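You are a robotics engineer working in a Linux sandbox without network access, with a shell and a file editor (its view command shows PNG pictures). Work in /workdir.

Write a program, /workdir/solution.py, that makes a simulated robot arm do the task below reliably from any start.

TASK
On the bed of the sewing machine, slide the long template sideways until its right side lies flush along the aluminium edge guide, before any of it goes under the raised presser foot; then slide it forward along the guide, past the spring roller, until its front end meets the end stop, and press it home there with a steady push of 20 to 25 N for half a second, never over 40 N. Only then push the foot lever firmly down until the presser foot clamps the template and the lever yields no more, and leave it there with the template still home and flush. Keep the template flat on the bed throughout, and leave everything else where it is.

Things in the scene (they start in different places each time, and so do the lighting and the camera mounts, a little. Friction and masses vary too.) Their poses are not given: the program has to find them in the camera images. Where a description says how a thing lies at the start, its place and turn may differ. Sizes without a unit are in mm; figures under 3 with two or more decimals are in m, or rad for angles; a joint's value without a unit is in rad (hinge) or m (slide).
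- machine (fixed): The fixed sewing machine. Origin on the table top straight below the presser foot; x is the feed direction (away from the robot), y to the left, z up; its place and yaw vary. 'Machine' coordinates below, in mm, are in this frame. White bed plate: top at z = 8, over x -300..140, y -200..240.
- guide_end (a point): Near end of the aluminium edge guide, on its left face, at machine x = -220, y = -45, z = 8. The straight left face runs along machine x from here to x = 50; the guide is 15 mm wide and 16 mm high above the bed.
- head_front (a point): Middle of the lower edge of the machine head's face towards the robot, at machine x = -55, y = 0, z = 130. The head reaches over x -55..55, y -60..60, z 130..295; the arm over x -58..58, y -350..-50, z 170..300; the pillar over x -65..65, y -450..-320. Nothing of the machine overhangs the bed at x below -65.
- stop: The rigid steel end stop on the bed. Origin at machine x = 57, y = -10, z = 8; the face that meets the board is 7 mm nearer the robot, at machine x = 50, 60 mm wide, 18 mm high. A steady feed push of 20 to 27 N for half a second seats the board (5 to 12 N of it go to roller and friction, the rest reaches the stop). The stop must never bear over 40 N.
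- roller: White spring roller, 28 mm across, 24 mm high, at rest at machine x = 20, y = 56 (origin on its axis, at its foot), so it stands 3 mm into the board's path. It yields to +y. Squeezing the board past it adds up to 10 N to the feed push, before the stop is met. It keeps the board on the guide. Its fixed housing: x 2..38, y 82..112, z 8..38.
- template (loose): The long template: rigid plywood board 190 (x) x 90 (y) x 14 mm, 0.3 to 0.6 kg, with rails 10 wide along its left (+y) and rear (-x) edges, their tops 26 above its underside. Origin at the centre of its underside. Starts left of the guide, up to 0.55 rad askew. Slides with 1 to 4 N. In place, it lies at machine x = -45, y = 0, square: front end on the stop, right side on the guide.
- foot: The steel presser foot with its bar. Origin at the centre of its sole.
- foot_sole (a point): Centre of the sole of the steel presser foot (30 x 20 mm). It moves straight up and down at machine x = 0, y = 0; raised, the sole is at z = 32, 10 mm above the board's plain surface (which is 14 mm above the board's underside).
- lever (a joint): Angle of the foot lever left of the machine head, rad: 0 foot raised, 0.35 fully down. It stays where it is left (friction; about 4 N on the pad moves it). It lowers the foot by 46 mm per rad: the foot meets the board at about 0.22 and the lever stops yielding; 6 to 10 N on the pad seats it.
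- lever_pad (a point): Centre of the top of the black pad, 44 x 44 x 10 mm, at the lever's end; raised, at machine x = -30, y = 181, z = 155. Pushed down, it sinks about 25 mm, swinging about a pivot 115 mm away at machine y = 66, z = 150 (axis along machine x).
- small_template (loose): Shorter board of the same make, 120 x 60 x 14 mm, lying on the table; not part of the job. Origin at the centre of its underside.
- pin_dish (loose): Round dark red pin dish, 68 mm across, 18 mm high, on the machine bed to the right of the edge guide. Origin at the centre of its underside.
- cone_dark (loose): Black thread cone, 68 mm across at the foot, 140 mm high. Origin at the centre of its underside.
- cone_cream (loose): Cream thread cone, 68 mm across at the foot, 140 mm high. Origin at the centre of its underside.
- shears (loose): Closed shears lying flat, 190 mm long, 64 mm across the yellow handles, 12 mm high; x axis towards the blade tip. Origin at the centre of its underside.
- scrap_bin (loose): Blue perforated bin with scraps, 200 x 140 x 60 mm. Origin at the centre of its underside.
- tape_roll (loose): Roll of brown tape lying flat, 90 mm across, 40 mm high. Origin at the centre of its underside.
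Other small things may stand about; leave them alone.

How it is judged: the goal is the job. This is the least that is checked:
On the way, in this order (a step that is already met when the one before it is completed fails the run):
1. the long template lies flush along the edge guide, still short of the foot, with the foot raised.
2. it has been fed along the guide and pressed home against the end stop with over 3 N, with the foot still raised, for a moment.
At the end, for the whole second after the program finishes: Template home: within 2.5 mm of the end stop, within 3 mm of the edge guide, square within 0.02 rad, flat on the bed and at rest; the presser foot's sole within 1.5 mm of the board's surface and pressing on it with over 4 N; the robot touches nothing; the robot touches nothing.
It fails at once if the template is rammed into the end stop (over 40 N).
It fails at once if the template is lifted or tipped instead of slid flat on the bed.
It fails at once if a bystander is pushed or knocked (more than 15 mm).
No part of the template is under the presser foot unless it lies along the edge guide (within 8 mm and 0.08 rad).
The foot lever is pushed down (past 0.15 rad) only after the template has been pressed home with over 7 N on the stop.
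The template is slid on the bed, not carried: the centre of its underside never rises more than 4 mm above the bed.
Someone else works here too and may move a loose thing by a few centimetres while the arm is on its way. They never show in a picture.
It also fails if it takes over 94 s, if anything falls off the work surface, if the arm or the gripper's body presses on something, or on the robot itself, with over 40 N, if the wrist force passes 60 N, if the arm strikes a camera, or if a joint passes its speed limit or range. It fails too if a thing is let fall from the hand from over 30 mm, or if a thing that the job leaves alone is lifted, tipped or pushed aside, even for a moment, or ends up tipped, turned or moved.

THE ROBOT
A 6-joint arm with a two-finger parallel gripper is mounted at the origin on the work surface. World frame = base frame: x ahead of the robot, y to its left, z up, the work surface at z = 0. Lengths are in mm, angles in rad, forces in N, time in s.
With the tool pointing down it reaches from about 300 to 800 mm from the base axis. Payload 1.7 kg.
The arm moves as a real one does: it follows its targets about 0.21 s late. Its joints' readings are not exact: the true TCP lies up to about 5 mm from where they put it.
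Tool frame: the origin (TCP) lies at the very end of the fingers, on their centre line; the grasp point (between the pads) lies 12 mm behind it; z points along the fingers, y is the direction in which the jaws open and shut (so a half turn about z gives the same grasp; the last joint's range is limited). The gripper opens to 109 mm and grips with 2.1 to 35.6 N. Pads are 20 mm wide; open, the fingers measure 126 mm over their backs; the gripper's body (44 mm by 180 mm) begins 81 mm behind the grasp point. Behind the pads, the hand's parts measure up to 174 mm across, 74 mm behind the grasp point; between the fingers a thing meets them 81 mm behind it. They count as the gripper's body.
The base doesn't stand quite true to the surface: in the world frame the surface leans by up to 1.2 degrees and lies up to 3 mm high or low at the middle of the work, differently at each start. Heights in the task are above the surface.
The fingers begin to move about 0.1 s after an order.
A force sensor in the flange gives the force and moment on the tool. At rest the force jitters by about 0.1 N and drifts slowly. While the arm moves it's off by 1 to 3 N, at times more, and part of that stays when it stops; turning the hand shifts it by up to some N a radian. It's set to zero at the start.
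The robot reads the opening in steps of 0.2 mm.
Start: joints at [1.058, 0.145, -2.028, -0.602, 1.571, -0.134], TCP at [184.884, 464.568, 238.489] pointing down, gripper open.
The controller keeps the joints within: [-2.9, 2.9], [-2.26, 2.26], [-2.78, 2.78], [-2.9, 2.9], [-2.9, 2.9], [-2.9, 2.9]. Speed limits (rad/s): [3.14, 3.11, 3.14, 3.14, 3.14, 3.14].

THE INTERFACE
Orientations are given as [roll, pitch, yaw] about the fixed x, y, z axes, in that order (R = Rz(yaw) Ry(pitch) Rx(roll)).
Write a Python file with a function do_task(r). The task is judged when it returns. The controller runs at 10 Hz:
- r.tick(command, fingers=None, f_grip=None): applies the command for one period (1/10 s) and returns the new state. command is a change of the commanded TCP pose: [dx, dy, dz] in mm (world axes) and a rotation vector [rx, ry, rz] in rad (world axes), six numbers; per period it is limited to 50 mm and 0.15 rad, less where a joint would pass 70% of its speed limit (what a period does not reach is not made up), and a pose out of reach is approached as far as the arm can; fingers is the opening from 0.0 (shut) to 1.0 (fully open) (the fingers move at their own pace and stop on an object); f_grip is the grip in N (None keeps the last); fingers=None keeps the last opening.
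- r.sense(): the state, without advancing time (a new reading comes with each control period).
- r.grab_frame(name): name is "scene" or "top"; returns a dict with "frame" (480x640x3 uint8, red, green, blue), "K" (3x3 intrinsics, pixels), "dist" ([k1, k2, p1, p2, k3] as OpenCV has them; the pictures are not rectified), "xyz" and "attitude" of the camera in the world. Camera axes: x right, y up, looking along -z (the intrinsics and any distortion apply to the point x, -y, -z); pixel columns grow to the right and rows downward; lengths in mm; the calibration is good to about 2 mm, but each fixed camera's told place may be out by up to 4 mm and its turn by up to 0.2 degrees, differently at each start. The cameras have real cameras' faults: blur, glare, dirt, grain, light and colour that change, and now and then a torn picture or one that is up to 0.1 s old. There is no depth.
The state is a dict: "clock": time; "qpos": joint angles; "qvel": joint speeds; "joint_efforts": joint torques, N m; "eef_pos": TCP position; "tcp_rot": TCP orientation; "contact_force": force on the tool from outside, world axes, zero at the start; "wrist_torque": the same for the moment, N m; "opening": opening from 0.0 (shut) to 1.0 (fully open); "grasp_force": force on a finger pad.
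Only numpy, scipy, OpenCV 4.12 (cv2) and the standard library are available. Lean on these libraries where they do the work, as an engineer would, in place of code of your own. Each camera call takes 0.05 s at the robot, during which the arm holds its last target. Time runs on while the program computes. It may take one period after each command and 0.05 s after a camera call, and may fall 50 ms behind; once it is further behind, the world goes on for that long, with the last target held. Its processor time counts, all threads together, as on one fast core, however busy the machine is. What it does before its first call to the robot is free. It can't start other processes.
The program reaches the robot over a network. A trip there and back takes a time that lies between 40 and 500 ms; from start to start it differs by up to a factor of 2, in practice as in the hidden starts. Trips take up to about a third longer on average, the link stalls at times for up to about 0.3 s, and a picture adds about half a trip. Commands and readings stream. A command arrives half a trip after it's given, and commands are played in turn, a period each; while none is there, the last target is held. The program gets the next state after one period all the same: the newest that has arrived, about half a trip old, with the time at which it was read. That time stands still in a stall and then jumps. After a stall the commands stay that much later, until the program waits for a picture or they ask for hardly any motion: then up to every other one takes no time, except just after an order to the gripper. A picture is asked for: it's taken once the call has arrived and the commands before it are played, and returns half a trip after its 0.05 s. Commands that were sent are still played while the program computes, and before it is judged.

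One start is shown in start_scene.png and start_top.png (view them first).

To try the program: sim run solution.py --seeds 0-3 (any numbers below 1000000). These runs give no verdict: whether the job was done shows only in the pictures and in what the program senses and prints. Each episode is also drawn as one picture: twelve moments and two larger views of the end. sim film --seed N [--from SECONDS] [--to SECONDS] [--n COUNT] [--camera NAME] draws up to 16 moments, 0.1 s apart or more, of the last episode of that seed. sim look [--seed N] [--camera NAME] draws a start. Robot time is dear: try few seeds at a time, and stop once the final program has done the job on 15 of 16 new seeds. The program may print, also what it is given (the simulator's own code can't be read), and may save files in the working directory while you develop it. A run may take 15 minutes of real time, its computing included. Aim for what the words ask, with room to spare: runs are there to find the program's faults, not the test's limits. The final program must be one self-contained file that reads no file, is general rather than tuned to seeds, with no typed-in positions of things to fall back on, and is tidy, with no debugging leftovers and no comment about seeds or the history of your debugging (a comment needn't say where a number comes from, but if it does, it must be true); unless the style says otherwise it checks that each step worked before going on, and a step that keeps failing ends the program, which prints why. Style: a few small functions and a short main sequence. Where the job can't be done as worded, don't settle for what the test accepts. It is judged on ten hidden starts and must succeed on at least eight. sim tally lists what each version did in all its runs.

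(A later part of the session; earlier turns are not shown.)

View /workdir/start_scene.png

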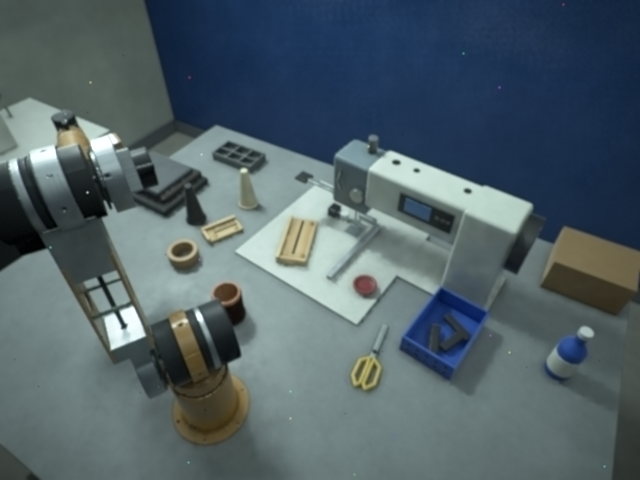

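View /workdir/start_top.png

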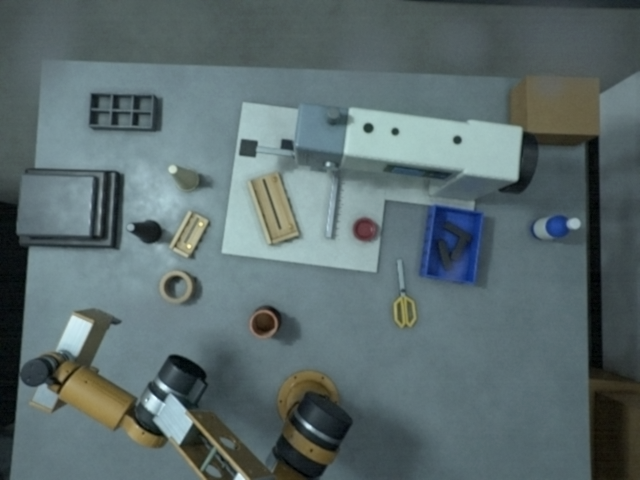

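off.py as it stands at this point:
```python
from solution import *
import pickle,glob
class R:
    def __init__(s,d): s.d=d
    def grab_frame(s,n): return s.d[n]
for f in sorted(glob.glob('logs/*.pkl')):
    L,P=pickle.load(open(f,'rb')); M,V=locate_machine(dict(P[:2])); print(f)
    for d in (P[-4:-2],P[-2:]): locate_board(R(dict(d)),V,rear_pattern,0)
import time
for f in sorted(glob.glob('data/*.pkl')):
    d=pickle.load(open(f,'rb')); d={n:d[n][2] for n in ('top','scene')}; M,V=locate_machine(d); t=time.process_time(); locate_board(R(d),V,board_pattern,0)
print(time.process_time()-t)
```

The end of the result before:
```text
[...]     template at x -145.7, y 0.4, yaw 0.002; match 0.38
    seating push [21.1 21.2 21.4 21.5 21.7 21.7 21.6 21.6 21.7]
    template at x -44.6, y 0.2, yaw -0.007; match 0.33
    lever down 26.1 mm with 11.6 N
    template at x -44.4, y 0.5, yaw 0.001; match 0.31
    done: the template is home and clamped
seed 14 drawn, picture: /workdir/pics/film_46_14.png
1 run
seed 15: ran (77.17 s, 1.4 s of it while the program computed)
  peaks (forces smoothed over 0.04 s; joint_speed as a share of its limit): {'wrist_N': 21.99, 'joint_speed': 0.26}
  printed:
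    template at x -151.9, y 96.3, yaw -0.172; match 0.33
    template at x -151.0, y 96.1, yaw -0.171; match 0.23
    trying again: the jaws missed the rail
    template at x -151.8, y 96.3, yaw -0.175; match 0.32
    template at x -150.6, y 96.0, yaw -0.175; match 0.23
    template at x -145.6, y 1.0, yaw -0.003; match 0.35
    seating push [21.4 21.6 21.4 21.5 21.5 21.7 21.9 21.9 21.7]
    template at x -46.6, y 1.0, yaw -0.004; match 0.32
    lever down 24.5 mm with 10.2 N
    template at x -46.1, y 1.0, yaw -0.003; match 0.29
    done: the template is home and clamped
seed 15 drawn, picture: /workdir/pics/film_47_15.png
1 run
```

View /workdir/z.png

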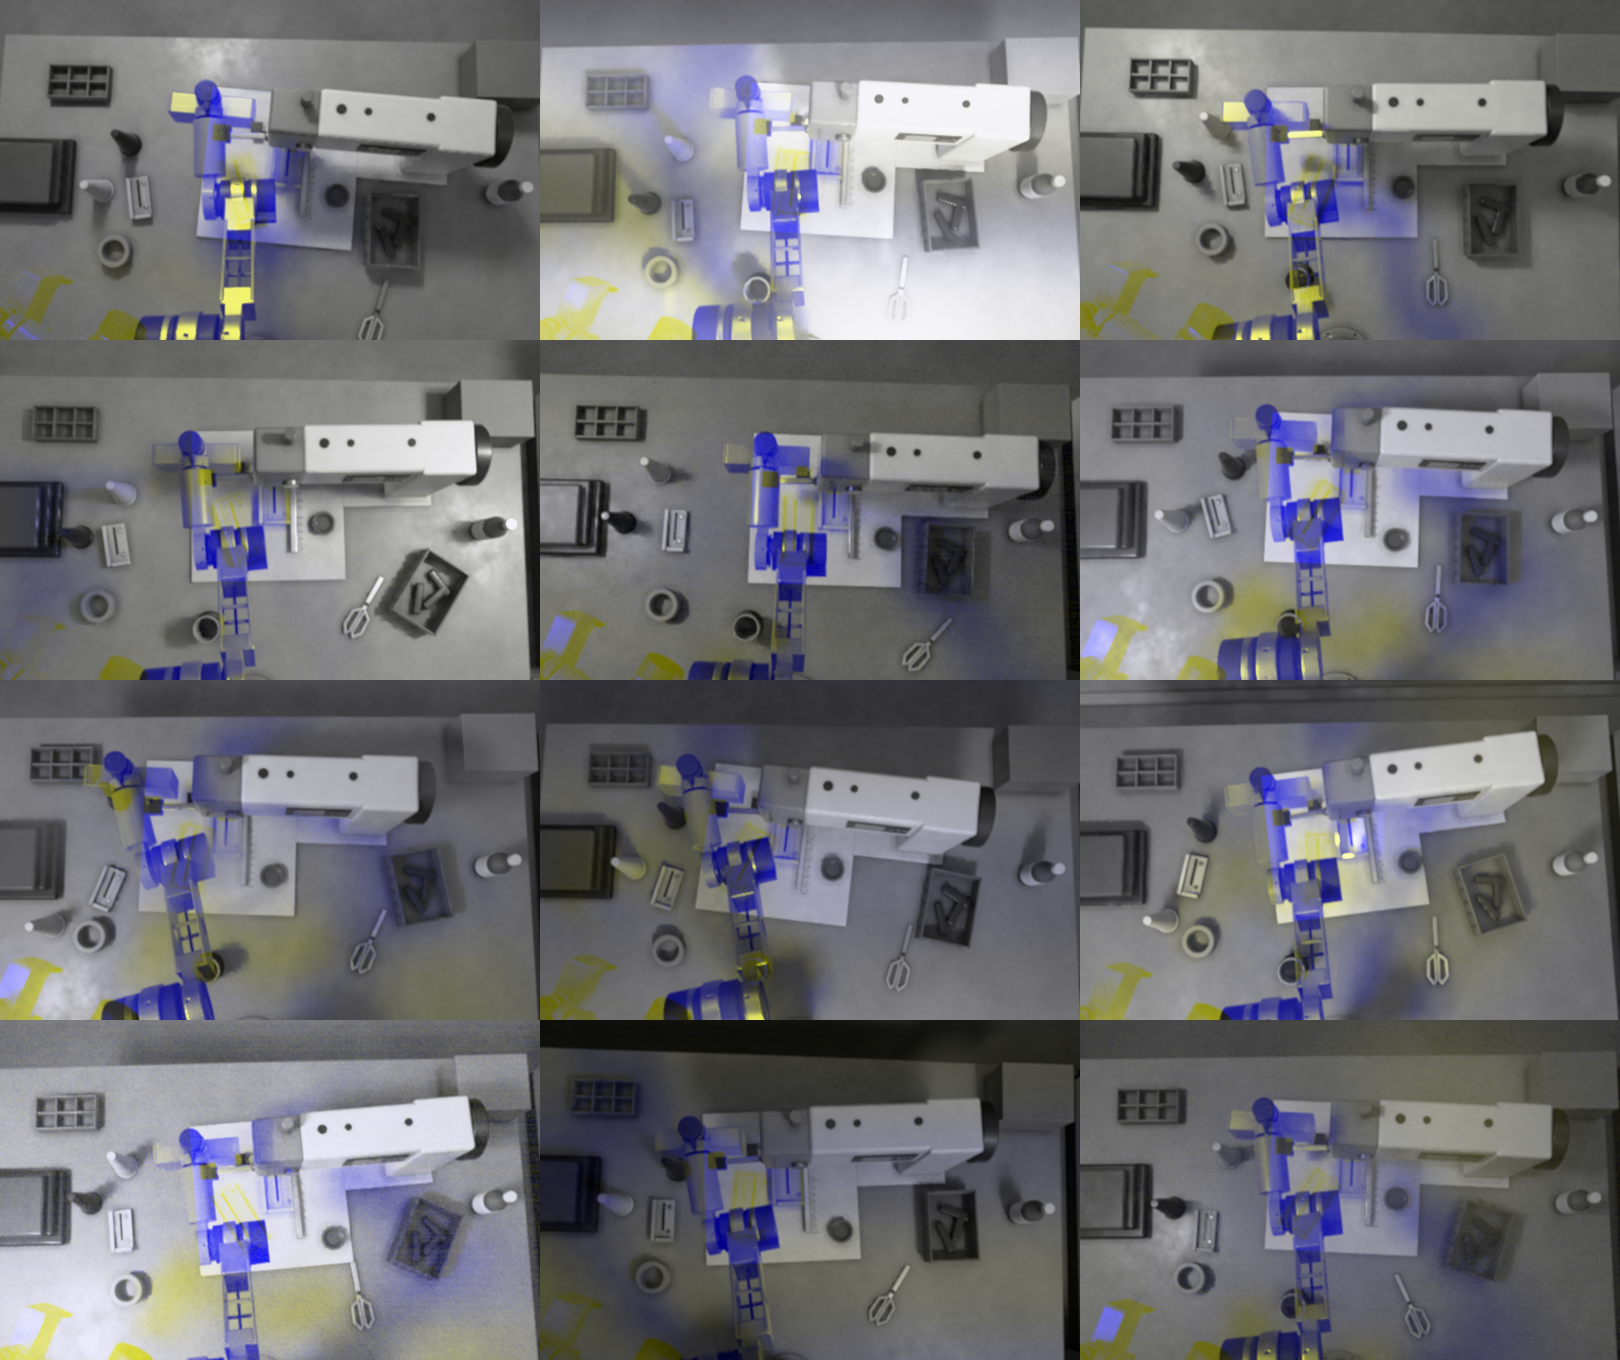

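```bash
cd /workdir; cat solution.py
```

```text
"""Slides the long template onto the edge guide, feeds it to the end stop and lowers the presser foot.

Lengths are in mm and forces in N; positions are in machine coordinates unless said otherwise.
"""
import cv2
import numpy as np
from scipy.ndimage import gaussian_filter1d, map_coordinates
from scipy.optimize import least_squares, minimize
from scipy.spatial.transform import Rotation

cv2.setNumThreads(1)

X, Y, Z = np.eye(3)
BED_Z, BOARD_Z = 8.0, 22.0            # tops of the bed and of the template's plain surface
HALF_LENGTH, HALF_WIDTH = 95.0, 45.0  # of the template
HOME_X = -45.0                        # the template's centre when it is on the stop
STAGE_X = -145.0                      # ... and when it is laid on the guide, short of the foot
GRIP = np.array([-55.0, 40.0, 0.0])   # where the left rail is held, in the template's frame
PAD = np.array([-30.0, 181.0, 155.0])
PAD_TRAVEL = 25.0
LOOKOUT = np.array([-160.0, 190.0, 200.0])  # with the hand here, both cameras see the guide
JAW_SPAN, HALF_FINGER = 109.0, 10.0
SEAT_FORCE = 22.5
# Stretches of the bed's outline that the machine does not hide: start, end, inward normal.
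BED_EDGES = [((-300, -190), (-300, 230), (1, 0)), ((-290, 240), (130, 240), (0, -1)),
             ((-290, -200), (-120, -200), (0, 1)), ((140, 130), (140, 230), (-1, 0))]


class Failure(Exception):
    """A step did not work."""


class Frame:
    """A rigid frame in the world."""

    def __init__(self, origin, rotvec):
        self.origin, self.rot = np.array(origin, float), Rotation.from_rotvec(rotvec)
        self.axes = self.rot.as_matrix()

    def to_world(self, p):
        return np.asarray(p) @ self.axes.T + self.origin

    def to_local(self, p):
        return (np.asarray(p) - self.origin) @ self.axes


def project(shot, points):
    """Pixels (column, row) of world points."""
    q = (points - shot["xyz"]) @ Rotation.from_euler("xyz", shot["attitude"]).as_matrix()
    xy = q[..., :2] * [1, -1] / -q[..., 2:]
    r2 = (xy ** 2).sum(-1, keepdims=True)
    k1, k2, _, _, k3 = shot["dist"]
    return xy * (1 + r2 * (k1 + r2 * (k2 + r2 * k3))) * np.diag(shot["K"])[:2] + shot["K"][:2, 2]


def rectify(shot, frame, z, lo, hi, step):
    """Log colours on the plane at height z of a frame; rows run along its x, columns along its y."""
    x, y = np.meshgrid(*(np.arange(a, b, step) for a, b in zip(lo, hi)), indexing="ij")
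    uv = project(shot, frame.to_world(np.dstack([x, y, np.full_like(x, z)]))).astype("f4")
    return cv2.remap(np.log(shot["frame"].astype("f4") + 10), uv, None, cv2.INTER_CUBIC,
                     borderMode=cv2.BORDER_REPLICATE)


def match(image, lo, step, pattern, reach, yaws):
    """Best pose [x, y, yaw] of pattern(x, y), a weight map, over a rectified image."""
    n = int(reach / step)
    x, y = np.mgrid[-n:n + 1, -n:n + 1] * float(step)
    best = (-np.inf, None)
    for yaw in yaws:
        c, s = np.cos(yaw), np.sin(yaw)
        weights = pattern(c * x + s * y, c * y - s * x).astype("f4")
        _, score, _, (j, i) = cv2.minMaxLoc(cv2.matchTemplate(image, weights, cv2.TM_CCORR))
        if score > best[0]:
            best = (score, np.array([lo[0] + (i + n) * step, lo[1] + (j + n) * step, yaw]))
    return best[1]


def bed_pattern(x, y):
    """Bright inside and dark outside the bed's outline, about the bed's centre."""
    w = np.zeros_like(x)
    x, y = x - 80, y + 20
    for (x0, y0), (x1, y1), (nx, ny) in BED_EDGES:
        d = (x - x0) * nx + (y - y0) * ny
        along = (y0 < y) & (y < y1) if nx else (x0 < x) & (x < x1)
        w += along * d * np.exp(-d ** 2 / 72)
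    return w / np.abs(w).sum()


def bed_edge_pixels(shot, frame, span):
    """Points of the bed's outline, their inward normals, and the pixels at which they are seen."""
    grey = cv2.GaussianBlur(shot["frame"].mean(2), (0, 0), 0.7)
    points, normals = [], []
    for a, b, n in BED_EDGES:
        line = np.linspace(a, b, int(np.hypot(*np.subtract(a, b)) / 6))
        points += [(*p, BED_Z) for p in line]
        normals += [(*n, 0)] * len(line)
    points, normals, offsets = np.array(points), np.array(normals), np.arange(-span, span, 0.25)
    uv = project(shot, frame.to_world(points[:, None] + offsets[:, None] * normals[:, None]))
    slope = gaussian_filter1d(map_coordinates(grey, [uv[..., 1], uv[..., 0]]), 4, order=1)
    k = slope.argmax(1)
    ok = (k > 4) & (k < len(offsets) - 5)
    return points[ok], normals[ok], uv[np.arange(len(k)), k][ok]


def locate_machine(shots):
    """The machine's frame in the world, and as each camera with its own small error sees it."""
    lo, step = (0, -600), 4.0
    grey = rectify(shots["top"], Frame([0, 0, 0], [0, 0, 0]), BED_Z, lo, (1200, 600), step).mean(2)
    grey = np.clip(grey - cv2.GaussianBlur(grey, (0, 0), 5), -0.1, 0.1)
    x, y, yaw = match(grey, lo, step, bed_pattern, 315, np.arange(-0.5, 0.5, 0.02))
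    p = np.r_[Frame([x, y, 0], [0, 0, yaw]).to_world([80, -20, 0]), 0, 0, yaw, np.zeros(6)]

    def views(p):
        return {name: Frame(p[:3] + shift, p[3:6]) for name, shift in zip(shots, p[6:].reshape(2, 3))}

    def misfit(p, edges):
        out = [p[6:] / 4, [p[2] / 8], p[3:5] / 0.03]
        for name, frame in views(p).items():
            points, normals, seen = edges[name]
            at = project(shots[name], frame.to_world(points))
            along = project(shots[name], frame.to_world(points + np.cross(normals, [0, 0, 1]))) - at
            d = seen - at
            out.append((along[:, 0] * d[:, 1] - along[:, 1] * d[:, 0]) / np.hypot(*along.T) / 0.5)
        return np.concatenate(out)

    for span in (18, 8):
        edges = {name: bed_edge_pixels(shots[name], frame, span) for name, frame in views(p).items()}
        fit = least_squares(misfit, p, loss="cauchy", x_scale="jac", args=(edges,), max_nfev=25)
        p = fit.x
    if np.sum(np.abs(fit.fun) < 2) < 250:
        raise Failure("the bed's outline is not seen clearly")
    return Frame(p[:3], p[3:6]), views(p)


def board_pattern(x, y):
    """Weights for (woodiness, darkness): wood inside the outline and not outside, and the dark slot."""
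    d = np.minimum(HALF_LENGTH - np.abs(x), HALF_WIDTH - np.abs(y))
    outline = d * np.exp(-d ** 2 / 50)
    slot = (np.abs(x - 10) < 75) * (1 - y ** 2 / 16) * np.exp(-y ** 2 / 32)
    return np.dstack([outline / np.abs(outline).sum(), slot / np.abs(slot).sum()])


def rear_pattern(x, y):
    """The part of the template that stays in view when it is under the machine's head."""
    return board_pattern(x, y) * (x < 20)[..., None] * 1.7


def board_features(shot, view, lo, hi, step):
    """Maps of woodiness and of thin dark marks on the plane of the template's surface."""
    image = rectify(shot, view, BOARD_Z, lo, hi, step)
    wood = np.minimum(image[..., 0], image[..., 1]) - image[..., 2]
    grey = image.mean(2)
    dark = np.clip(cv2.GaussianBlur(grey, (0, 0), 6 / step) - grey, -0.2, 0.3)
    return np.dstack([np.clip(wood - np.median(wood), 0, 0.25), dark])


def locate_board(r, views, pattern, least):
    """[x, y, yaw] of the long template in machine coordinates, from both cameras together."""
    shots = {name: r.grab_frame(name) for name in views}
    lo, step = (-380, -150), 2.0
    image = sum(board_features(shots[name], view, lo, (110, 350), step) for name, view in views.items())
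    pose = match(image, lo, step, pattern, 120, np.arange(-0.9, 0.9, 0.04))
    x, y = np.mgrid[-115:116:step, -65:66:step]
    weights = pattern(x, y)

    def cost(p):
        at = (Frame([*p[:2], 0], p[2] * Z).to_world(np.dstack([x, y, 0 * x]))[..., :2] - lo) / step
        seen = [map_coordinates(image[..., k], at.T, prefilter=False).T for k in (0, 1)]
        return -np.sum(weights * np.dstack(seen))

    simplex = pose + np.vstack([np.zeros(3), np.diag([3, 1.5, 0.02])])
    fit = minimize(cost, pose, method="Nelder-Mead", options={"initial_simplex": simplex, "maxfev": 70})
    score, pose = -fit.fun, fit.x
    print(f"template at x {pose[0]:.1f}, y {pose[1]:.1f}, yaw {pose[2]:.3f}; match {score:.2f}")
    if score < least:
        raise Failure("the template is not seen clearly")
    return pose


class Arm:
    """The hand, pointing down at the bed, with its position and force in machine coordinates."""

    def __init__(self, r, machine):
        self.r, self.machine, self.state = r, machine, r.sense()
        self.target = machine.to_local(self.state["eef_pos"])
        self.rot = Rotation.from_euler("xyz", self.state["tcp_rot"])
        self.yaw = 0.0
        self.bias = np.zeros(3)    # of the force sensor
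        self.offset = np.zeros(3)  # from where the cameras put things to where the hand feels them

    def step(self, target, rot=None, **grip):
        """One control period towards a pose."""
        rot = self.rot if rot is None else rot
        clock = self.state["clock"]
        command = np.r_[self.machine.axes @ (target - self.target), (rot * self.rot.inv()).as_rotvec()]
        self.state = self.r.tick(command, **grip)
        self.target, self.rot = target, rot
        self.fresh = self.state["clock"] > clock
        self.pos = self.machine.to_local(self.state["eef_pos"])
        self.force = self.state["contact_force"] @ self.machine.axes - self.bias
        self.gap = self.state["opening"] * JAW_SPAN

    def wait(self, periods, **grip):
        """Holds still; returns the mean force."""
        forces = []
        for _ in range(periods):
            self.step(self.target, **grip)
            forces.append(self.force)
        return np.mean(forces, 0)

    def tare(self):
        """Zeroes the force once the arm has settled; returns the reading that was cleared."""
        self.wait(5)
        reading = self.wait(3)
        self.bias = self.bias + reading
        return reading

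    def sink(self, load):
        """One period's change of height that keeps a light downward load on the template."""
        change = np.clip(0.04 * (self.force[2] - load), -0.3, 0.1) * self.fresh
        return max(change, BED_Z + 8 + self.offset[2] - self.target[2])

    def move(self, goal, yaw=0.0, speed=200, load=None, **grip):
        """A smooth straight move; with a load, the height follows the force instead of the goal."""
        start, rot, self.yaw = self.target, self.rot, yaw
        turn = (self.machine.rot * Rotation.from_euler("xyz", [np.pi, 0, yaw]) * rot.inv()).as_rotvec()
        n = int(max(4, 15 * np.linalg.norm(goal - start) / speed, 15 * np.linalg.norm(turn)))
        for u in (1 - np.cos(np.pi * np.arange(1, n + 1) / n)) / 2:
            target = start + u * (goal - start)
            if load is not None:
                target[2] = self.target[2] + self.sink(load)
            self.step(target, Rotation.from_rotvec(u * turn) * rot, **grip)
            if np.linalg.norm(self.force) > 30:
                self.step(self.pos)
                raise Failure(f"the hand ran into something at {self.pos.round()}")

    def creep(self, direction, speed, force, travel, load=None):
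        """Advances until something pushes back with the given force; returns where the hand then is."""
        start = self.target
        while (self.target - start) @ direction < travel:
            change = direction * speed * 0.1 * self.fresh
            self.step(self.target + change + (0 if load is None else self.sink(load) * Z))
            if -self.force @ direction > force:
                return self.pos
        raise Failure(f"the hand met nothing up to {self.pos.round()}")


def near(pose, wanted, tolerance):
    return np.all(np.abs(pose - wanted) < tolerance)


def stand_back(arm, further=0):
    """Takes the hand up and to the left, out of the cameras' way."""
    arm.move(np.r_[arm.target[:2], 170], arm.yaw)
    arm.move(LOOKOUT + further * Y, speed=300)
    arm.wait(3)


def hover_over_rail(arm, look):
    """Brings the open jaws over the left rail, and looks afresh if the template has been moved meanwhile."""
    board = look()
    for _ in range(3):
        rail = Frame([*board[:2], 0], board[2] * Z).to_world(GRIP)
        arm.move(rail + 220 * Z, board[2], 300)
        arm.move(rail + 100 * Z, board[2], fingers=0.45, f_grip=15)
        arm.wait(3)
        if near(look(least=0), board, [7, 4, 0.025]):
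            break
        # The hand hides part of the template, so only a clear view can say that it has moved.
        stand_back(arm, 120)
        before, board = board, look()
        if near(board, before, [4, 3, 0.02]):
            arm.move(rail + 220 * Z, board[2], 300)
            break
    else:
        raise Failure("the template does not stay in one place")
    return rail, board[2]


def lay_on_guide(arm, look):
    """Drags the template by its rail to beside the guide, then pushes it flush with one finger."""
    rail, yaw = hover_over_rail(arm, look)
    arm.move(rail + (BOARD_Z + 12) * Z, yaw, 100)
    arm.tare()
    surface = arm.creep(-Z, 3, 3, 22)[2]
    arm.step(rail + (surface + 3.5) * Z)
    arm.tare()
    arm.wait(8, fingers=0)
    if not 8 < arm.gap < 12:
        raise Failure("the jaws missed the rail")
    arm.offset[2] = surface - BOARD_Z
    arm.move(GRIP + [STAGE_X, 12, 0], speed=40, load=10)
    arm.wait(4)
    arm.wait(5, fingers=0.35)

    # A push at the middle of the left side lets the guide itself square the template.
    arm.move(np.array([STAGE_X - 5, GRIP[1] + 8, surface + 5]), speed=80)
    arm.move(arm.target - 8 * Y, speed=40)
    arm.tare()
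    flush = arm.creep(-Y, 5, 8, 32)
    arm.wait(4)
    arm.offset[1] = flush[1] + arm.gap / 2 - HALF_WIDTH
    arm.move(arm.target + 12 * Y)
    arm.wait(2)
    stand_back(arm)
    board = look()
    if not near(board, [STAGE_X, 0, 0], [20, 4, 0.025]):
        raise Failure("the template is not flush along the guide")
    return board


def feed(arm, board):
    """Pushes the template's rear end past the roller to just short of the stop."""
    # Starting left of centre and drifting right keeps both ends of the template on the guide.
    behind = np.array([board[0] - HALF_LENGTH - HALF_FINGER - 15, 7, 0]) + arm.offset
    arm.move(behind + 80 * Z, speed=250, fingers=0)
    arm.move(behind + (BOARD_Z + 3) * Z, speed=60)
    arm.tare()
    arm.move(np.array([HOME_X - HALF_LENGTH - HALF_FINGER - 11, 0, 0]) + arm.offset, speed=30, load=3)


def press_home(arm):
    """Finds the stop, holds the seating push on it and backs off."""
    drag = -arm.wait(4)[0]
    stop = arm.creep(X, 2, drag + 3.5, 28, load=3)
    arm.wait(2)
    held, deadline = [], arm.state["clock"] + 10
    while len(held) < 9 and arm.state["clock"] < deadline and arm.pos[0] < stop[0] + 4:
        # A level push flexes the wrist so that it bears down: the target rises as it advances to offset that.
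        lack, load = SEAT_FORCE + arm.force[0], arm.force[2]
        advance = min(0.025 * lack, 0.2 if load < 10 else 0)
        rise = 0.7 * max(advance, 0) * (load > 2) + 0.018 * (load - 4)
        arm.step(arm.target + np.array([advance, 0, rise]) * arm.fresh)
        if arm.fresh:
            steady = abs(SEAT_FORCE + arm.force[0]) < 1.5 and arm.force[2] < 8
            held = held + [-arm.force[0]] if steady else []
    arm.step(arm.pos - [3, 0, 2.5])
    arm.wait(2)
    arm.move(arm.target - 3 * X)
    push = np.array(held) + arm.tare()[0]
    print(f"seating push {push.round(1)}")
    if len(push) < 9 or push.min() < 20 or push.max() > 25:
        raise Failure("no steady push of 20 to 25 N on the stop")
    arm.offset[0] = stop[0] - (HOME_X - HALF_LENGTH - HALF_FINGER)


def check_home(look):
    if not near(look(rear_pattern), [HOME_X, 0, 0], [9, 4, 0.025]):
        raise Failure("the template is not home and flush")


def lower_foot(arm):
    """Pushes the lever's pad down until it yields no more, and lets go."""
    pad = PAD + arm.offset
    arm.move(pad + 35 * Z)
    arm.move(pad + 12 * Z, speed=60)
    arm.tare()
    arm.move(pad - (PAD_TRAVEL - 7) * Z, speed=15)
    seat = arm.creep(-Z, 1.5, 8.5, 16)
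    arm.wait(3)
    force = arm.wait(5)[2]
    yielded, travel = seat[2] - arm.pos[2], pad[2] - arm.pos[2]
    arm.move(arm.target + 60 * Z, speed=80)
    arm.wait(3)
    print(f"lever down {travel:.1f} mm with {force:.1f} N")
    if force < 7 or yielded > 1 or abs(travel - PAD_TRAVEL) > 7:
        raise Failure("the lever is not seated")


def retry(step, recover=lambda: None):
    """Runs a step, and once more if it fails."""
    try:
        return step()
    except Failure as why:
        print(f"trying again: {why}")
        recover()
        return step()


def do_task(r):
    def look(pattern=board_pattern, least=0.15):
        return retry(lambda: locate_board(r, views, pattern, least))

    def let_go():
        arm.wait(6, fingers=0.45)
        stand_back(arm, 120)

    try:
        machine, views = retry(lambda: locate_machine({name: r.grab_frame(name) for name in ("top", "scene")}))
        arm = Arm(r, machine)
        feed(arm, retry(lambda: lay_on_guide(arm, look), let_go))
        retry(lambda: press_home(arm))
        arm.move(arm.target - 12 * X)
        stand_back(arm)
        retry(lambda: check_home(look))
        retry(lambda: lower_foot(arm))
        retry(lambda: check_home(look))
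        print("done: the template is home and clamped")
    except Failure as why:
        print(f"stopped: {why}")
```

```bash
cd /workdir; python3 - <<'E'
s=open('solution.py').read()
def rep(a,b):
    global s
    assert a in s,a
    s=s.replace(a,b)
rep("SEAT_FORCE = 22.5\n","PUSH_X = HOME_X - HALF_LENGTH - HALF_FINGER  # the hand's place behind the template at home\nSEAT_FORCE = 22.5\n")
rep("    stop = arm.creep(X, 2, drag","    arm.creep(X, 2, drag")
rep('arm.state["clock"] + 10','arm.state["clock"] + 14')
rep("arm.pos[0] < stop[0] + 4","arm.pos[0] < PUSH_X + 17")
rep("    arm.offset[0] = stop[0] - (HOME_X - HALF_LENGTH - HALF_FINGER)\n","")
rep("    arm.step(arm.pos - [3, 0, 2.5])\n","    arm.offset[0] = arm.pos[0] - PUSH_X\n    arm.step(arm.pos - [3, 0, 2.5])\n")
rep("[HOME_X - HALF_LENGTH - HALF_FINGER - 11, 0, 0]","[PUSH_X - 11, 0, 0]")
rep("self.force) > 30","self.force) > 35")
open('solution.py','w').write(s)
E
sim run solution.py --seeds 100-107 | tee f1.txt | grep -v -e printed
```

```text
seed 100: ran (65.27 s, 1.23 s of it while the program computed)
  peaks (forces smoothed over 0.04 s; joint_speed as a share of its limit): {'wrist_N': 28.08, 'joint_speed': 0.27}
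    template at x -140.2, y 110.9, yaw 0.451; match 0.42
    template at x -141.1, y 110.3, yaw 0.450; match 0.31
    template at x -140.1, y 0.2, yaw -0.001; match 0.42
    seating push [21.9 21.9 22.  22.2 22.3 21.9 22.3 22.1 22.5]
    template at x -48.9, y 0.2, yaw 0.004; match 0.39
    lever down 24.3 mm with 11.0 N
    template at x -48.0, y 0.2, yaw 0.004; match 0.34
    done: the template is home and clamped
seed 101: ran (67.33 s, 1.32 s of it while the program computed)
  peaks (forces smoothed over 0.04 s; joint_speed as a share of its limit): {'wrist_N': 26.28, 'joint_speed': 0.26}
    template at x -157.0, y 122.7, yaw -0.149; match 0.37
    template at x -156.2, y 122.5, yaw -0.146; match 0.28
    template at x -144.8, y 0.5, yaw 0.002; match 0.41
    seating push [21.9 22.1 22.2 22.2 22.3 22.5 22.3 22.4 22.6]
    template at x -45.4, y 0.5, yaw -0.003; match 0.39
    lever down 25.3 mm with 10.3 N
    template at x -45.5, y 0.5, yaw -0.003; match 0.39
    done: the template is home and clamped
seed 102: ran (67.98 s, 1.74 s of it while the program computed)
  peaks (forces smoothed over 0.04 s; joint_speed as a share of its limit): {'wrist_N': 21.77, 'joint_speed': 0.28}
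    template at x -149.2, y 106.8, yaw 0.071; match 0.38
    template at x -149.1, y 106.9, yaw 0.068; match 0.27
    template at x -146.7, y 0.8, yaw -0.001; match 0.39
    seating push [21.2 21.5 21.3 21.5 21.6 21.4 21.7 21.9 21.9]
    template at x -48.7, y 0.7, yaw 0.002; match 0.35
    lever down 24.6 mm with 9.9 N
    template at x -49.5, y 0.7, yaw 0.004; match 0.33
    done: the template is home and clamped
seed 103: ran (69.57 s, 1.48 s of it while the program computed)
  peaks (forces smoothed over 0.04 s; joint_speed as a share of its limit): {'wrist_N': 24.99, 'joint_speed': 0.29}
    template at x -141.1, y 92.8, yaw 0.178; match 0.39
    template at x -140.8, y 92.8, yaw 0.182; match 0.31
    template at x -145.5, y -1.1, yaw -0.001; match 0.41
    seating push [22.1 22.  22.3 22.5 22.4 22.4 22.2 22.5 22.7]
    template at x -46.4, y -0.9, yaw -0.003; match 0.38
    lever down 24.4 mm with 11.5 N
    template at x -46.6, y -0.9, yaw -0.002; match 0.40
    done: the template is home and clamped
seed 104: ran (67.73 s, 1.23 s of it while the program computed)
  peaks (forces smoothed over 0.04 s; joint_speed as a share of its limit): {'wrist_N': 27.26, 'joint_speed': 0.26}
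    template at x -155.2, y 117.1, yaw -0.097; match 0.36
    template at x -153.9, y 116.9, yaw -0.096; match 0.28
    template at x -144.9, y 0.7, yaw 0.000; match 0.39
    seating push [21.4 21.6 21.7 21.7 21.6 21.9 21.7 22.  22.2]
    template at x -45.5, y 0.7, yaw -0.001; match 0.37
    lever down 24.5 mm with 10.6 N
    template at x -45.3, y 0.7, yaw 0.000; match 0.37
    done: the template is home and clamped
seed 105: ran (65.31 s, 1.18 s of it while the program computed)
  peaks (forces smoothed over 0.04 s; joint_speed as a share of its limit): {'wrist_N': 23.12, 'joint_speed': 0.32}
    template at x -158.0, y 96.7, yaw 0.042; match 0.28
    template at x -157.4, y 96.3, yaw 0.050; match 0.18
    template at x -148.0, y -0.6, yaw -0.003; match 0.32
    seating push [21.8 22.  22.1 22.3 22.2 22.3 22.6 22.3 22.5]
    template at x -48.7, y -0.6, yaw -0.007; match 0.33
    lever down 26.0 mm with 11.3 N
    template at x -48.0, y -0.8, yaw -0.009; match 0.33
    done: the template is home and clamped
seed 106: ran (73.03 s, 1.29 s of it while the program computed)
  peaks (forces smoothed over 0.04 s; joint_speed as a share of its limit): {'wrist_N': 35.29, 'joint_speed': 0.26}
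    template at x -140.6, y 93.8, yaw -0.339; match 0.32
    template at x -139.2, y 93.1, yaw -0.335; match 0.22
    template at x -149.0, y -0.9, yaw 0.002; match 0.41
    seating push [21.3 21.3 21.1 21.2 21.2 21.3 21.4 21.1 21.1]
    template at x -46.0, y -0.7, yaw -0.000; match 0.39
    lever down 25.3 mm with 10.6 N
    template at x -47.0, y -0.8, yaw 0.002; match 0.37
    done: the template is home and clamped
seed 107: ran (63.09 s, 1.39 s of it while the program computed)
  peaks (forces smoothed over 0.04 s; joint_speed as a share of its limit): {'wrist_N': 22.55, 'joint_speed': 0.32}
    template at x -150.9, y 93.9, yaw 0.538; match 0.45
    template at x -150.0, y 94.7, yaw 0.544; match 0.34
    template at x -141.3, y 0.6, yaw -0.002; match 0.43
    seating push [21.4 21.5 21.4 21.6 21.5 21.9 21.8 21.8 22. ]
    template at x -46.6, y 0.7, yaw -0.004; match 0.39
    lever down 25.4 mm with 11.1 N
    template at x -46.2, y 0.7, yaw -0.004; match 0.39
    done: the template is home and clamped
seed 100 drawn, picture: /workdir/pics/film_55_100.png
seed 101 drawn, picture: /workdir/pics/film_55_101.png
seed 102 drawn, picture: /workdir/pics/film_55_102.png
seed 103 drawn, picture: /workdir/pics/film_55_103.png
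seed 104 drawn, picture: /workdir/pics/film_55_104.png
seed 105 drawn, picture: /workdir/pics/film_55_105.png
seed 106 drawn, picture: /workdir/pics/film_55_106.png
seed 107 drawn, picture: /workdir/pics/film_55_107.png
8 run
```

```bash
cd /workdir; sim run solution.py --seeds 108-115 | tee f2.txt | grep -v -e printed; sim tally | tail -20
```

View /workdir/pics/film_55_106.png

```text
seed 108: ran (67.34 s, 1.27 s of it while the program computed)
  peaks (forces smoothed over 0.04 s; joint_speed as a share of its limit): {'wrist_N': 28.19, 'joint_speed': 0.32}
    template at x -161.5, y 91.5, yaw 0.432; match 0.37
    template at x -161.4, y 91.4, yaw 0.435; match 0.29
    template at x -143.9, y 0.1, yaw -0.002; match 0.30
    seating push [21.4 21.7 21.8 21.7 22.  21.9 22.  22.2 22.4]
    template at x -48.9, y 0.0, yaw -0.008; match 0.27
    lever down 24.9 mm with 11.3 N
    template at x -48.3, y -0.0, yaw -0.008; match 0.26
    done: the template is home and clamped
seed 109: ran (69.22 s, 1.11 s of it while the program computed)
  peaks (forces smoothed over 0.04 s; joint_speed as a share of its limit): {'wrist_N': 24.96, 'joint_speed': 0.3}
    template at x -149.5, y 97.4, yaw 0.003; match 0.38
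    template at x -149.1, y 97.4, yaw 0.004; match 0.29
    template at x -144.9, y 0.6, yaw -0.002; match 0.38
    seating push [22.3 22.4 22.5 22.3 22.4 22.1 22.5 22.5 22.3]
    template at x -44.6, y 0.7, yaw -0.002; match 0.34
    lever down 24.4 mm with 10.5 N
    template at x -45.2, y 0.7, yaw -0.003; match 0.34
    done: the template is home and clamped
seed 110: ran (67.94 s, 1.25 s of it while the program computed)
  peaks (forces smoothed over 0.04 s; joint_speed as a share of its limit): {'wrist_N': 29.19, 'joint_speed': 0.29}
    template at x -159.5, y 121.1, yaw 0.220; match 0.38
    template at x -159.0, y 121.0, yaw 0.225; match 0.28
    template at x -143.1, y 1.2, yaw -0.001; match 0.36
    seating push [21.2 21.3 21.5 21.4 21.4 21.5 21.8 21.8 22. ]
    template at x -48.8, y 0.9, yaw -0.006; match 0.29
    lever down 24.1 mm with 11.1 N
    template at x -48.6, y 0.9, yaw -0.005; match 0.33
    done: the template is home and clamped
seed 111: ran (65.75 s, 1.18 s of it while the program computed)
  peaks (forces smoothed over 0.04 s; joint_speed as a share of its limit): {'wrist_N': 21.99, 'joint_speed': 0.29}
    template at x -143.1, y 95.8, yaw 0.516; match 0.43
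    template at x -142.1, y 96.3, yaw 0.515; match 0.32
    template at x -144.1, y 0.6, yaw -0.001; match 0.41
    seating push [21.5 21.5 21.6 21.7 21.7 21.6 22.  21.7 21.8]
    template at x -48.4, y 0.8, yaw 0.000; match 0.36
    lever down 24.9 mm with 11.3 N
    template at x -48.4, y 0.8, yaw -0.000; match 0.36
    done: the template is home and clamped
seed 112: ran (64.73 s, 1.17 s of it while the program computed)
  peaks (forces smoothed over 0.04 s; joint_speed as a share of its limit): {'wrist_N': 23.39, 'joint_speed': 0.36}
    template at x -156.9, y 122.4, yaw 0.529; match 0.34
    template at x -156.4, y 123.5, yaw 0.539; match 0.23
    template at x -146.5, y -0.4, yaw -0.000; match 0.29
    seating push [21.4 21.4 21.6 21.3 21.8 21.4 21.8 21.8 21.7]
    template at x -50.2, y -0.5, yaw -0.014; match 0.24
    lever down 25.0 mm with 10.9 N
    template at x -50.5, y -0.5, yaw -0.011; match 0.26
    done: the template is home and clamped
seed 113: ran (67.2 s, 1.43 s of it while the program computed)
  peaks (forces smoothed over 0.04 s; joint_speed as a share of its limit): {'wrist_N': 37.57, 'joint_speed': 0.26}
    template at x -151.6, y 124.8, yaw -0.363; match 0.35
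    template at x -150.6, y 124.5, yaw -0.362; match 0.27
    template at x -145.0, y 0.2, yaw 0.000; match 0.42
    seating push [21.1 21.3 22.2 22.6 22.7 23.1 23.3 23.4 23.4]
    template at x -43.6, y 0.1, yaw 0.001; match 0.38
    lever down 25.2 mm with 10.7 N
    template at x -43.9, y 0.2, yaw 0.002; match 0.39
    done: the template is home and clamped
seed 114: ran (68.13 s, 1.62 s of it while the program computed)
  peaks (forces smoothed over 0.04 s; joint_speed as a share of its limit): {'wrist_N': 25.39, 'joint_speed': 0.27}
    template at x -150.7, y 112.3, yaw 0.013; match 0.31
    template at x -151.1, y 112.1, yaw 0.015; match 0.24
    template at x -143.8, y -0.2, yaw -0.002; match 0.34
    seating push [22.  22.1 22.3 22.4 22.4 22.8 22.6 22.4 22.5]
    template at x -47.9, y -0.2, yaw -0.006; match 0.31
    lever down 25.0 mm with 10.8 N
    template at x -45.9, y -0.2, yaw -0.007; match 0.36
    done: the template is home and clamped
seed 115: ran (53.73 s, 1.77 s of it while the program computed)
  peaks (forces smoothed over 0.04 s; joint_speed as a share of its limit): {'wrist_N': 22.49, 'joint_speed': 0.29}
    template at x -166.8, y 94.0, yaw -0.099; match 0.24
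    template at x -165.6, y 93.9, yaw -0.098; match 0.17
    template at x -148.4, y -0.1, yaw 0.001; match 0.16
    seating push [21.7 21.8 21.8 21.6 21.7 22.1 21.8 22.3 22.3]
    template at x -46.8, y 0.3, yaw -0.004; match 0.14
    trying again: the template is not seen clearly
    template at x -46.6, y 0.3, yaw -0.002; match 0.14
    trying again: the template is not seen clearly
    template at x -46.3, y 0.3, yaw -0.004; match 0.14
    trying again: the template is not seen clearly
    template at x -46.2, y 0.2, yaw -0.005; match 0.14
    stopped: the template is not seen clearly
seed 108 drawn, picture: /workdir/pics/film_63_108.png
seed 109 drawn, picture: /workdir/pics/film_63_109.png
seed 110 drawn, picture: /workdir/pics/film_63_110.png
seed 111 drawn, picture: /workdir/pics/film_63_111.png
seed 112 drawn, picture: /workdir/pics/film_63_112.png
seed 113 drawn, picture: /workdir/pics/film_63_113.png
seed 114 drawn, picture: /workdir/pics/film_63_114.png
seed 115 drawn, picture: /workdir/pics/film_63_115.png
8 run
version 1, cap.py: 2 runs, on seeds 0-1; peak wrist force 0 N, highest fall 0 mm, largest shift of a thing to be left alone 0 mm
version 2, cap.py: 10 runs, on seeds 2-11; peak wrist force 0 N, highest fall 0 mm, largest shift of a thing to be left alone 0 mm
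version 3, cap.py: 10 runs, on seeds 2-11; peak wrist force 0 N, highest fall 0 mm, largest shift of a thing to be left alone 0 mm
version 4, e1.py: 1 runs, on seeds 5; peak wrist force 49 N, highest fall 0 mm, largest shift of a thing to be left alone 0 mm
version 5, dev.py: 1 runs, on seeds 5; peak wrist force 29 N, highest fall 0 mm, largest shift of a thing to be left alone 0 mm
version 6, dev.py: 3 runs, on seeds 0-2; peak wrist force 41 N, highest fall 0 mm, largest shift of a thing to be left alone 0 mm
version 7, dev.py: 6 runs, on seeds 0-1,3-4,6-7; peak wrist force 36 N, highest fall 0 mm, largest shift of a thing to be left alone 0 mm
version 8, dev.py: 6 runs, on seeds 3-4,7-10; peak wrist force 36 N, highest fall 0 mm, largest shift of a thing to be left alone 0 mm
version 9, dev.py: 6 runs, on seeds 3-4,7,11-13; peak wrist force 35 N, highest fall 0 mm, largest shift of a thing to be left alone 0 mm
version 10, t1.py: 1 runs, on seeds 14; peak wrist force 24 N, highest fall 0 mm, largest shift of a thing to be left alone 0 mm
version 11, t2.py: 1 runs, on seeds 15; peak wrist force 22 N, highest fall 0 mm, largest shift of a thing to be left alone 0 mm
version 12, solution.py as it stands: 16 runs, on seeds 100-115; peak wrist force 38 N, highest fall 0 mm, largest shift of a thing to be left alone 0 mm
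```

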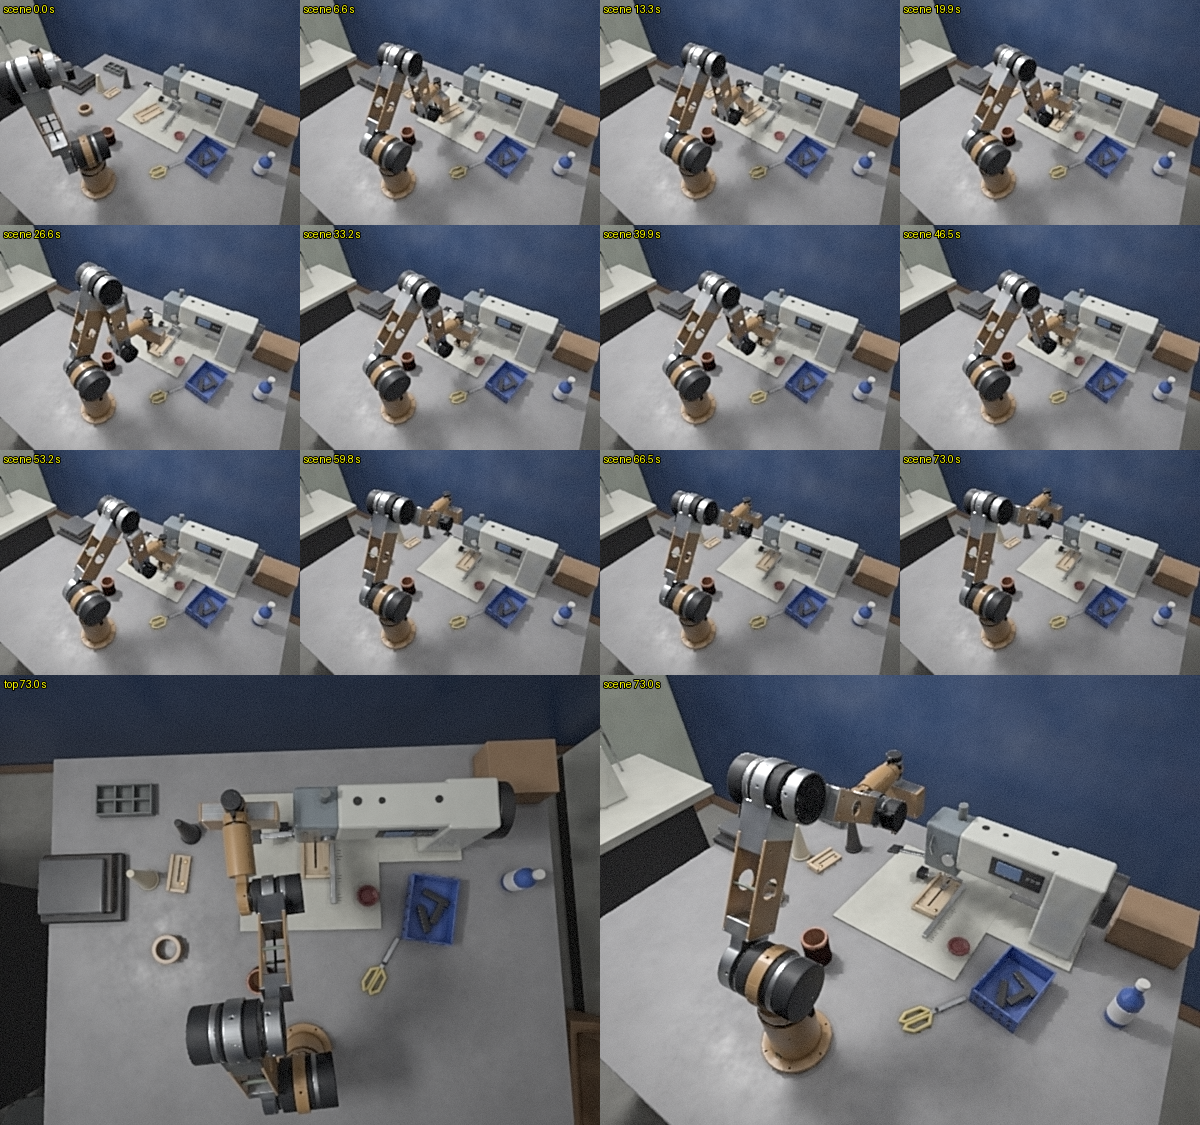

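```bash
cd /workdir; cat > bg.py <<'E'
from solution import *
import pickle,glob
for f in sorted(glob.glob('logs/*.pkl')):
    L,P=pickle.load(open(f,'rb')); M,V=locate_machine(dict(P[:2])); sh=dict(P[:2]); lo=(-380,-150)
    im=sum(board_features(sh[n],V[n],lo,(110,350),2.0) for n in V)
    x,y=np.mgrid[-120:121:2.,-120:121:2.]; out=[]
    for pat,cx in ((board_pattern,-145),(rear_pattern,-45)):
        s=cv2.matchTemplate(im,pat(x,y).astype('f4'),cv2.TM_CCORR); i=int((cx+260)/2); out.append(s[i-5:i+6,13:18].max().round(3))
    print(out,end=' ')
E
python3 bg.py | sed 's/np.float32//g'; sim look --seed 115 --camera top
```

View /workdir/pics/look_115.png

```text
[(-0.006), (0.005)] [(-0.022), (-0.018)] [(-0.013), (-0.012)] [(-0.017), (-0.001)] [(-0.003), (-0.004)] [(-0.013), (-0.02)] [(-0.022), (-0.021)] [(-0.017), (-0.018)] [(-0.007), (-0.012)] [(-0.009), (0.001)] [(-0.018), (-0.028)] [(-0.008), (-0.016)] [(-0.014), (-0.013)] [(-0.005), (-0.007)] picture: /workdir/pics/look_2.png
```

```text
The path /workdir/pics/look_115.png does not exist. Please provide a valid path.
```

View /workdir/pics/look_2.png

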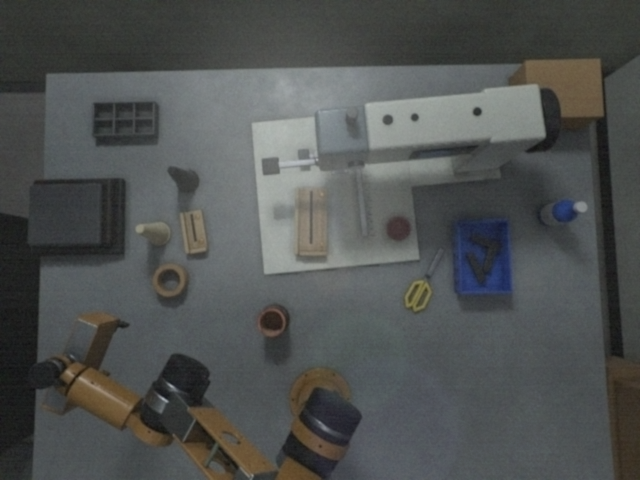

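```bash
cd /workdir; sed -i 's/least=0.15/least=0.06/' solution.py; sim run solution.py --seeds 115-116; sim tally | tail -2; rm -f t1.py t2.py dev.py e1.py e1.pkl
```

```text
seed 115: ran (66.06 s, 1.23 s of it while the program computed)
  peaks (forces smoothed over 0.04 s; joint_speed as a share of its limit): {'wrist_N': 22.47, 'joint_speed': 0.29}
  printed:
    template at x -166.8, y 94.0, yaw -0.099; match 0.24
    template at x -166.1, y 93.9, yaw -0.097; match 0.17
    template at x -147.9, y -0.2, yaw -0.000; match 0.17
    seating push [21.6 21.7 21.7 21.7 21.8 22.  22.3 22.5 22.3]
    template at x -46.3, y 0.1, yaw -0.008; match 0.14
    lever down 25.3 mm with 10.4 N
    template at x -47.1, y 0.4, yaw 0.002; match 0.13
    done: the template is home and clamped
seed 116: ran (75.09 s, 1.38 s of it while the program computed)
  peaks (forces smoothed over 0.04 s; joint_speed as a share of its limit): {'wrist_N': 31.75, 'joint_speed': 0.26}
  printed:
    template at x -152.3, y 110.6, yaw 0.053; match 0.34
    template at x -152.3, y 110.6, yaw 0.054; match 0.24
    template at x -145.3, y -0.3, yaw -0.000; match 0.31
    seating push [22.3 21.7 21.8 22.  21.7 21.9 21.8 21.8 21.8]
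    template at x -46.3, y -0.1, yaw 0.003; match 0.26
    lever down 23.3 mm with 10.6 N
    template at x -45.9, y -0.2, yaw -0.001; match 0.29
    done: the template is home and clamped
seed 115 drawn, picture: /workdir/pics/film_65_115.png
seed 116 drawn, picture: /workdir/pics/film_65_116.png
2 run
version 12, solution.py: 16 runs, on seeds 100-115; peak wrist force 38 N, highest fall 0 mm, largest shift of a thing to be left alone 0 mm
version 13, solution.py as it stands: 2 runs, on seeds 115-116; peak wrist force 32 N, highest fall 0 mm, largest shift of a thing to be left alone 0 mm
```

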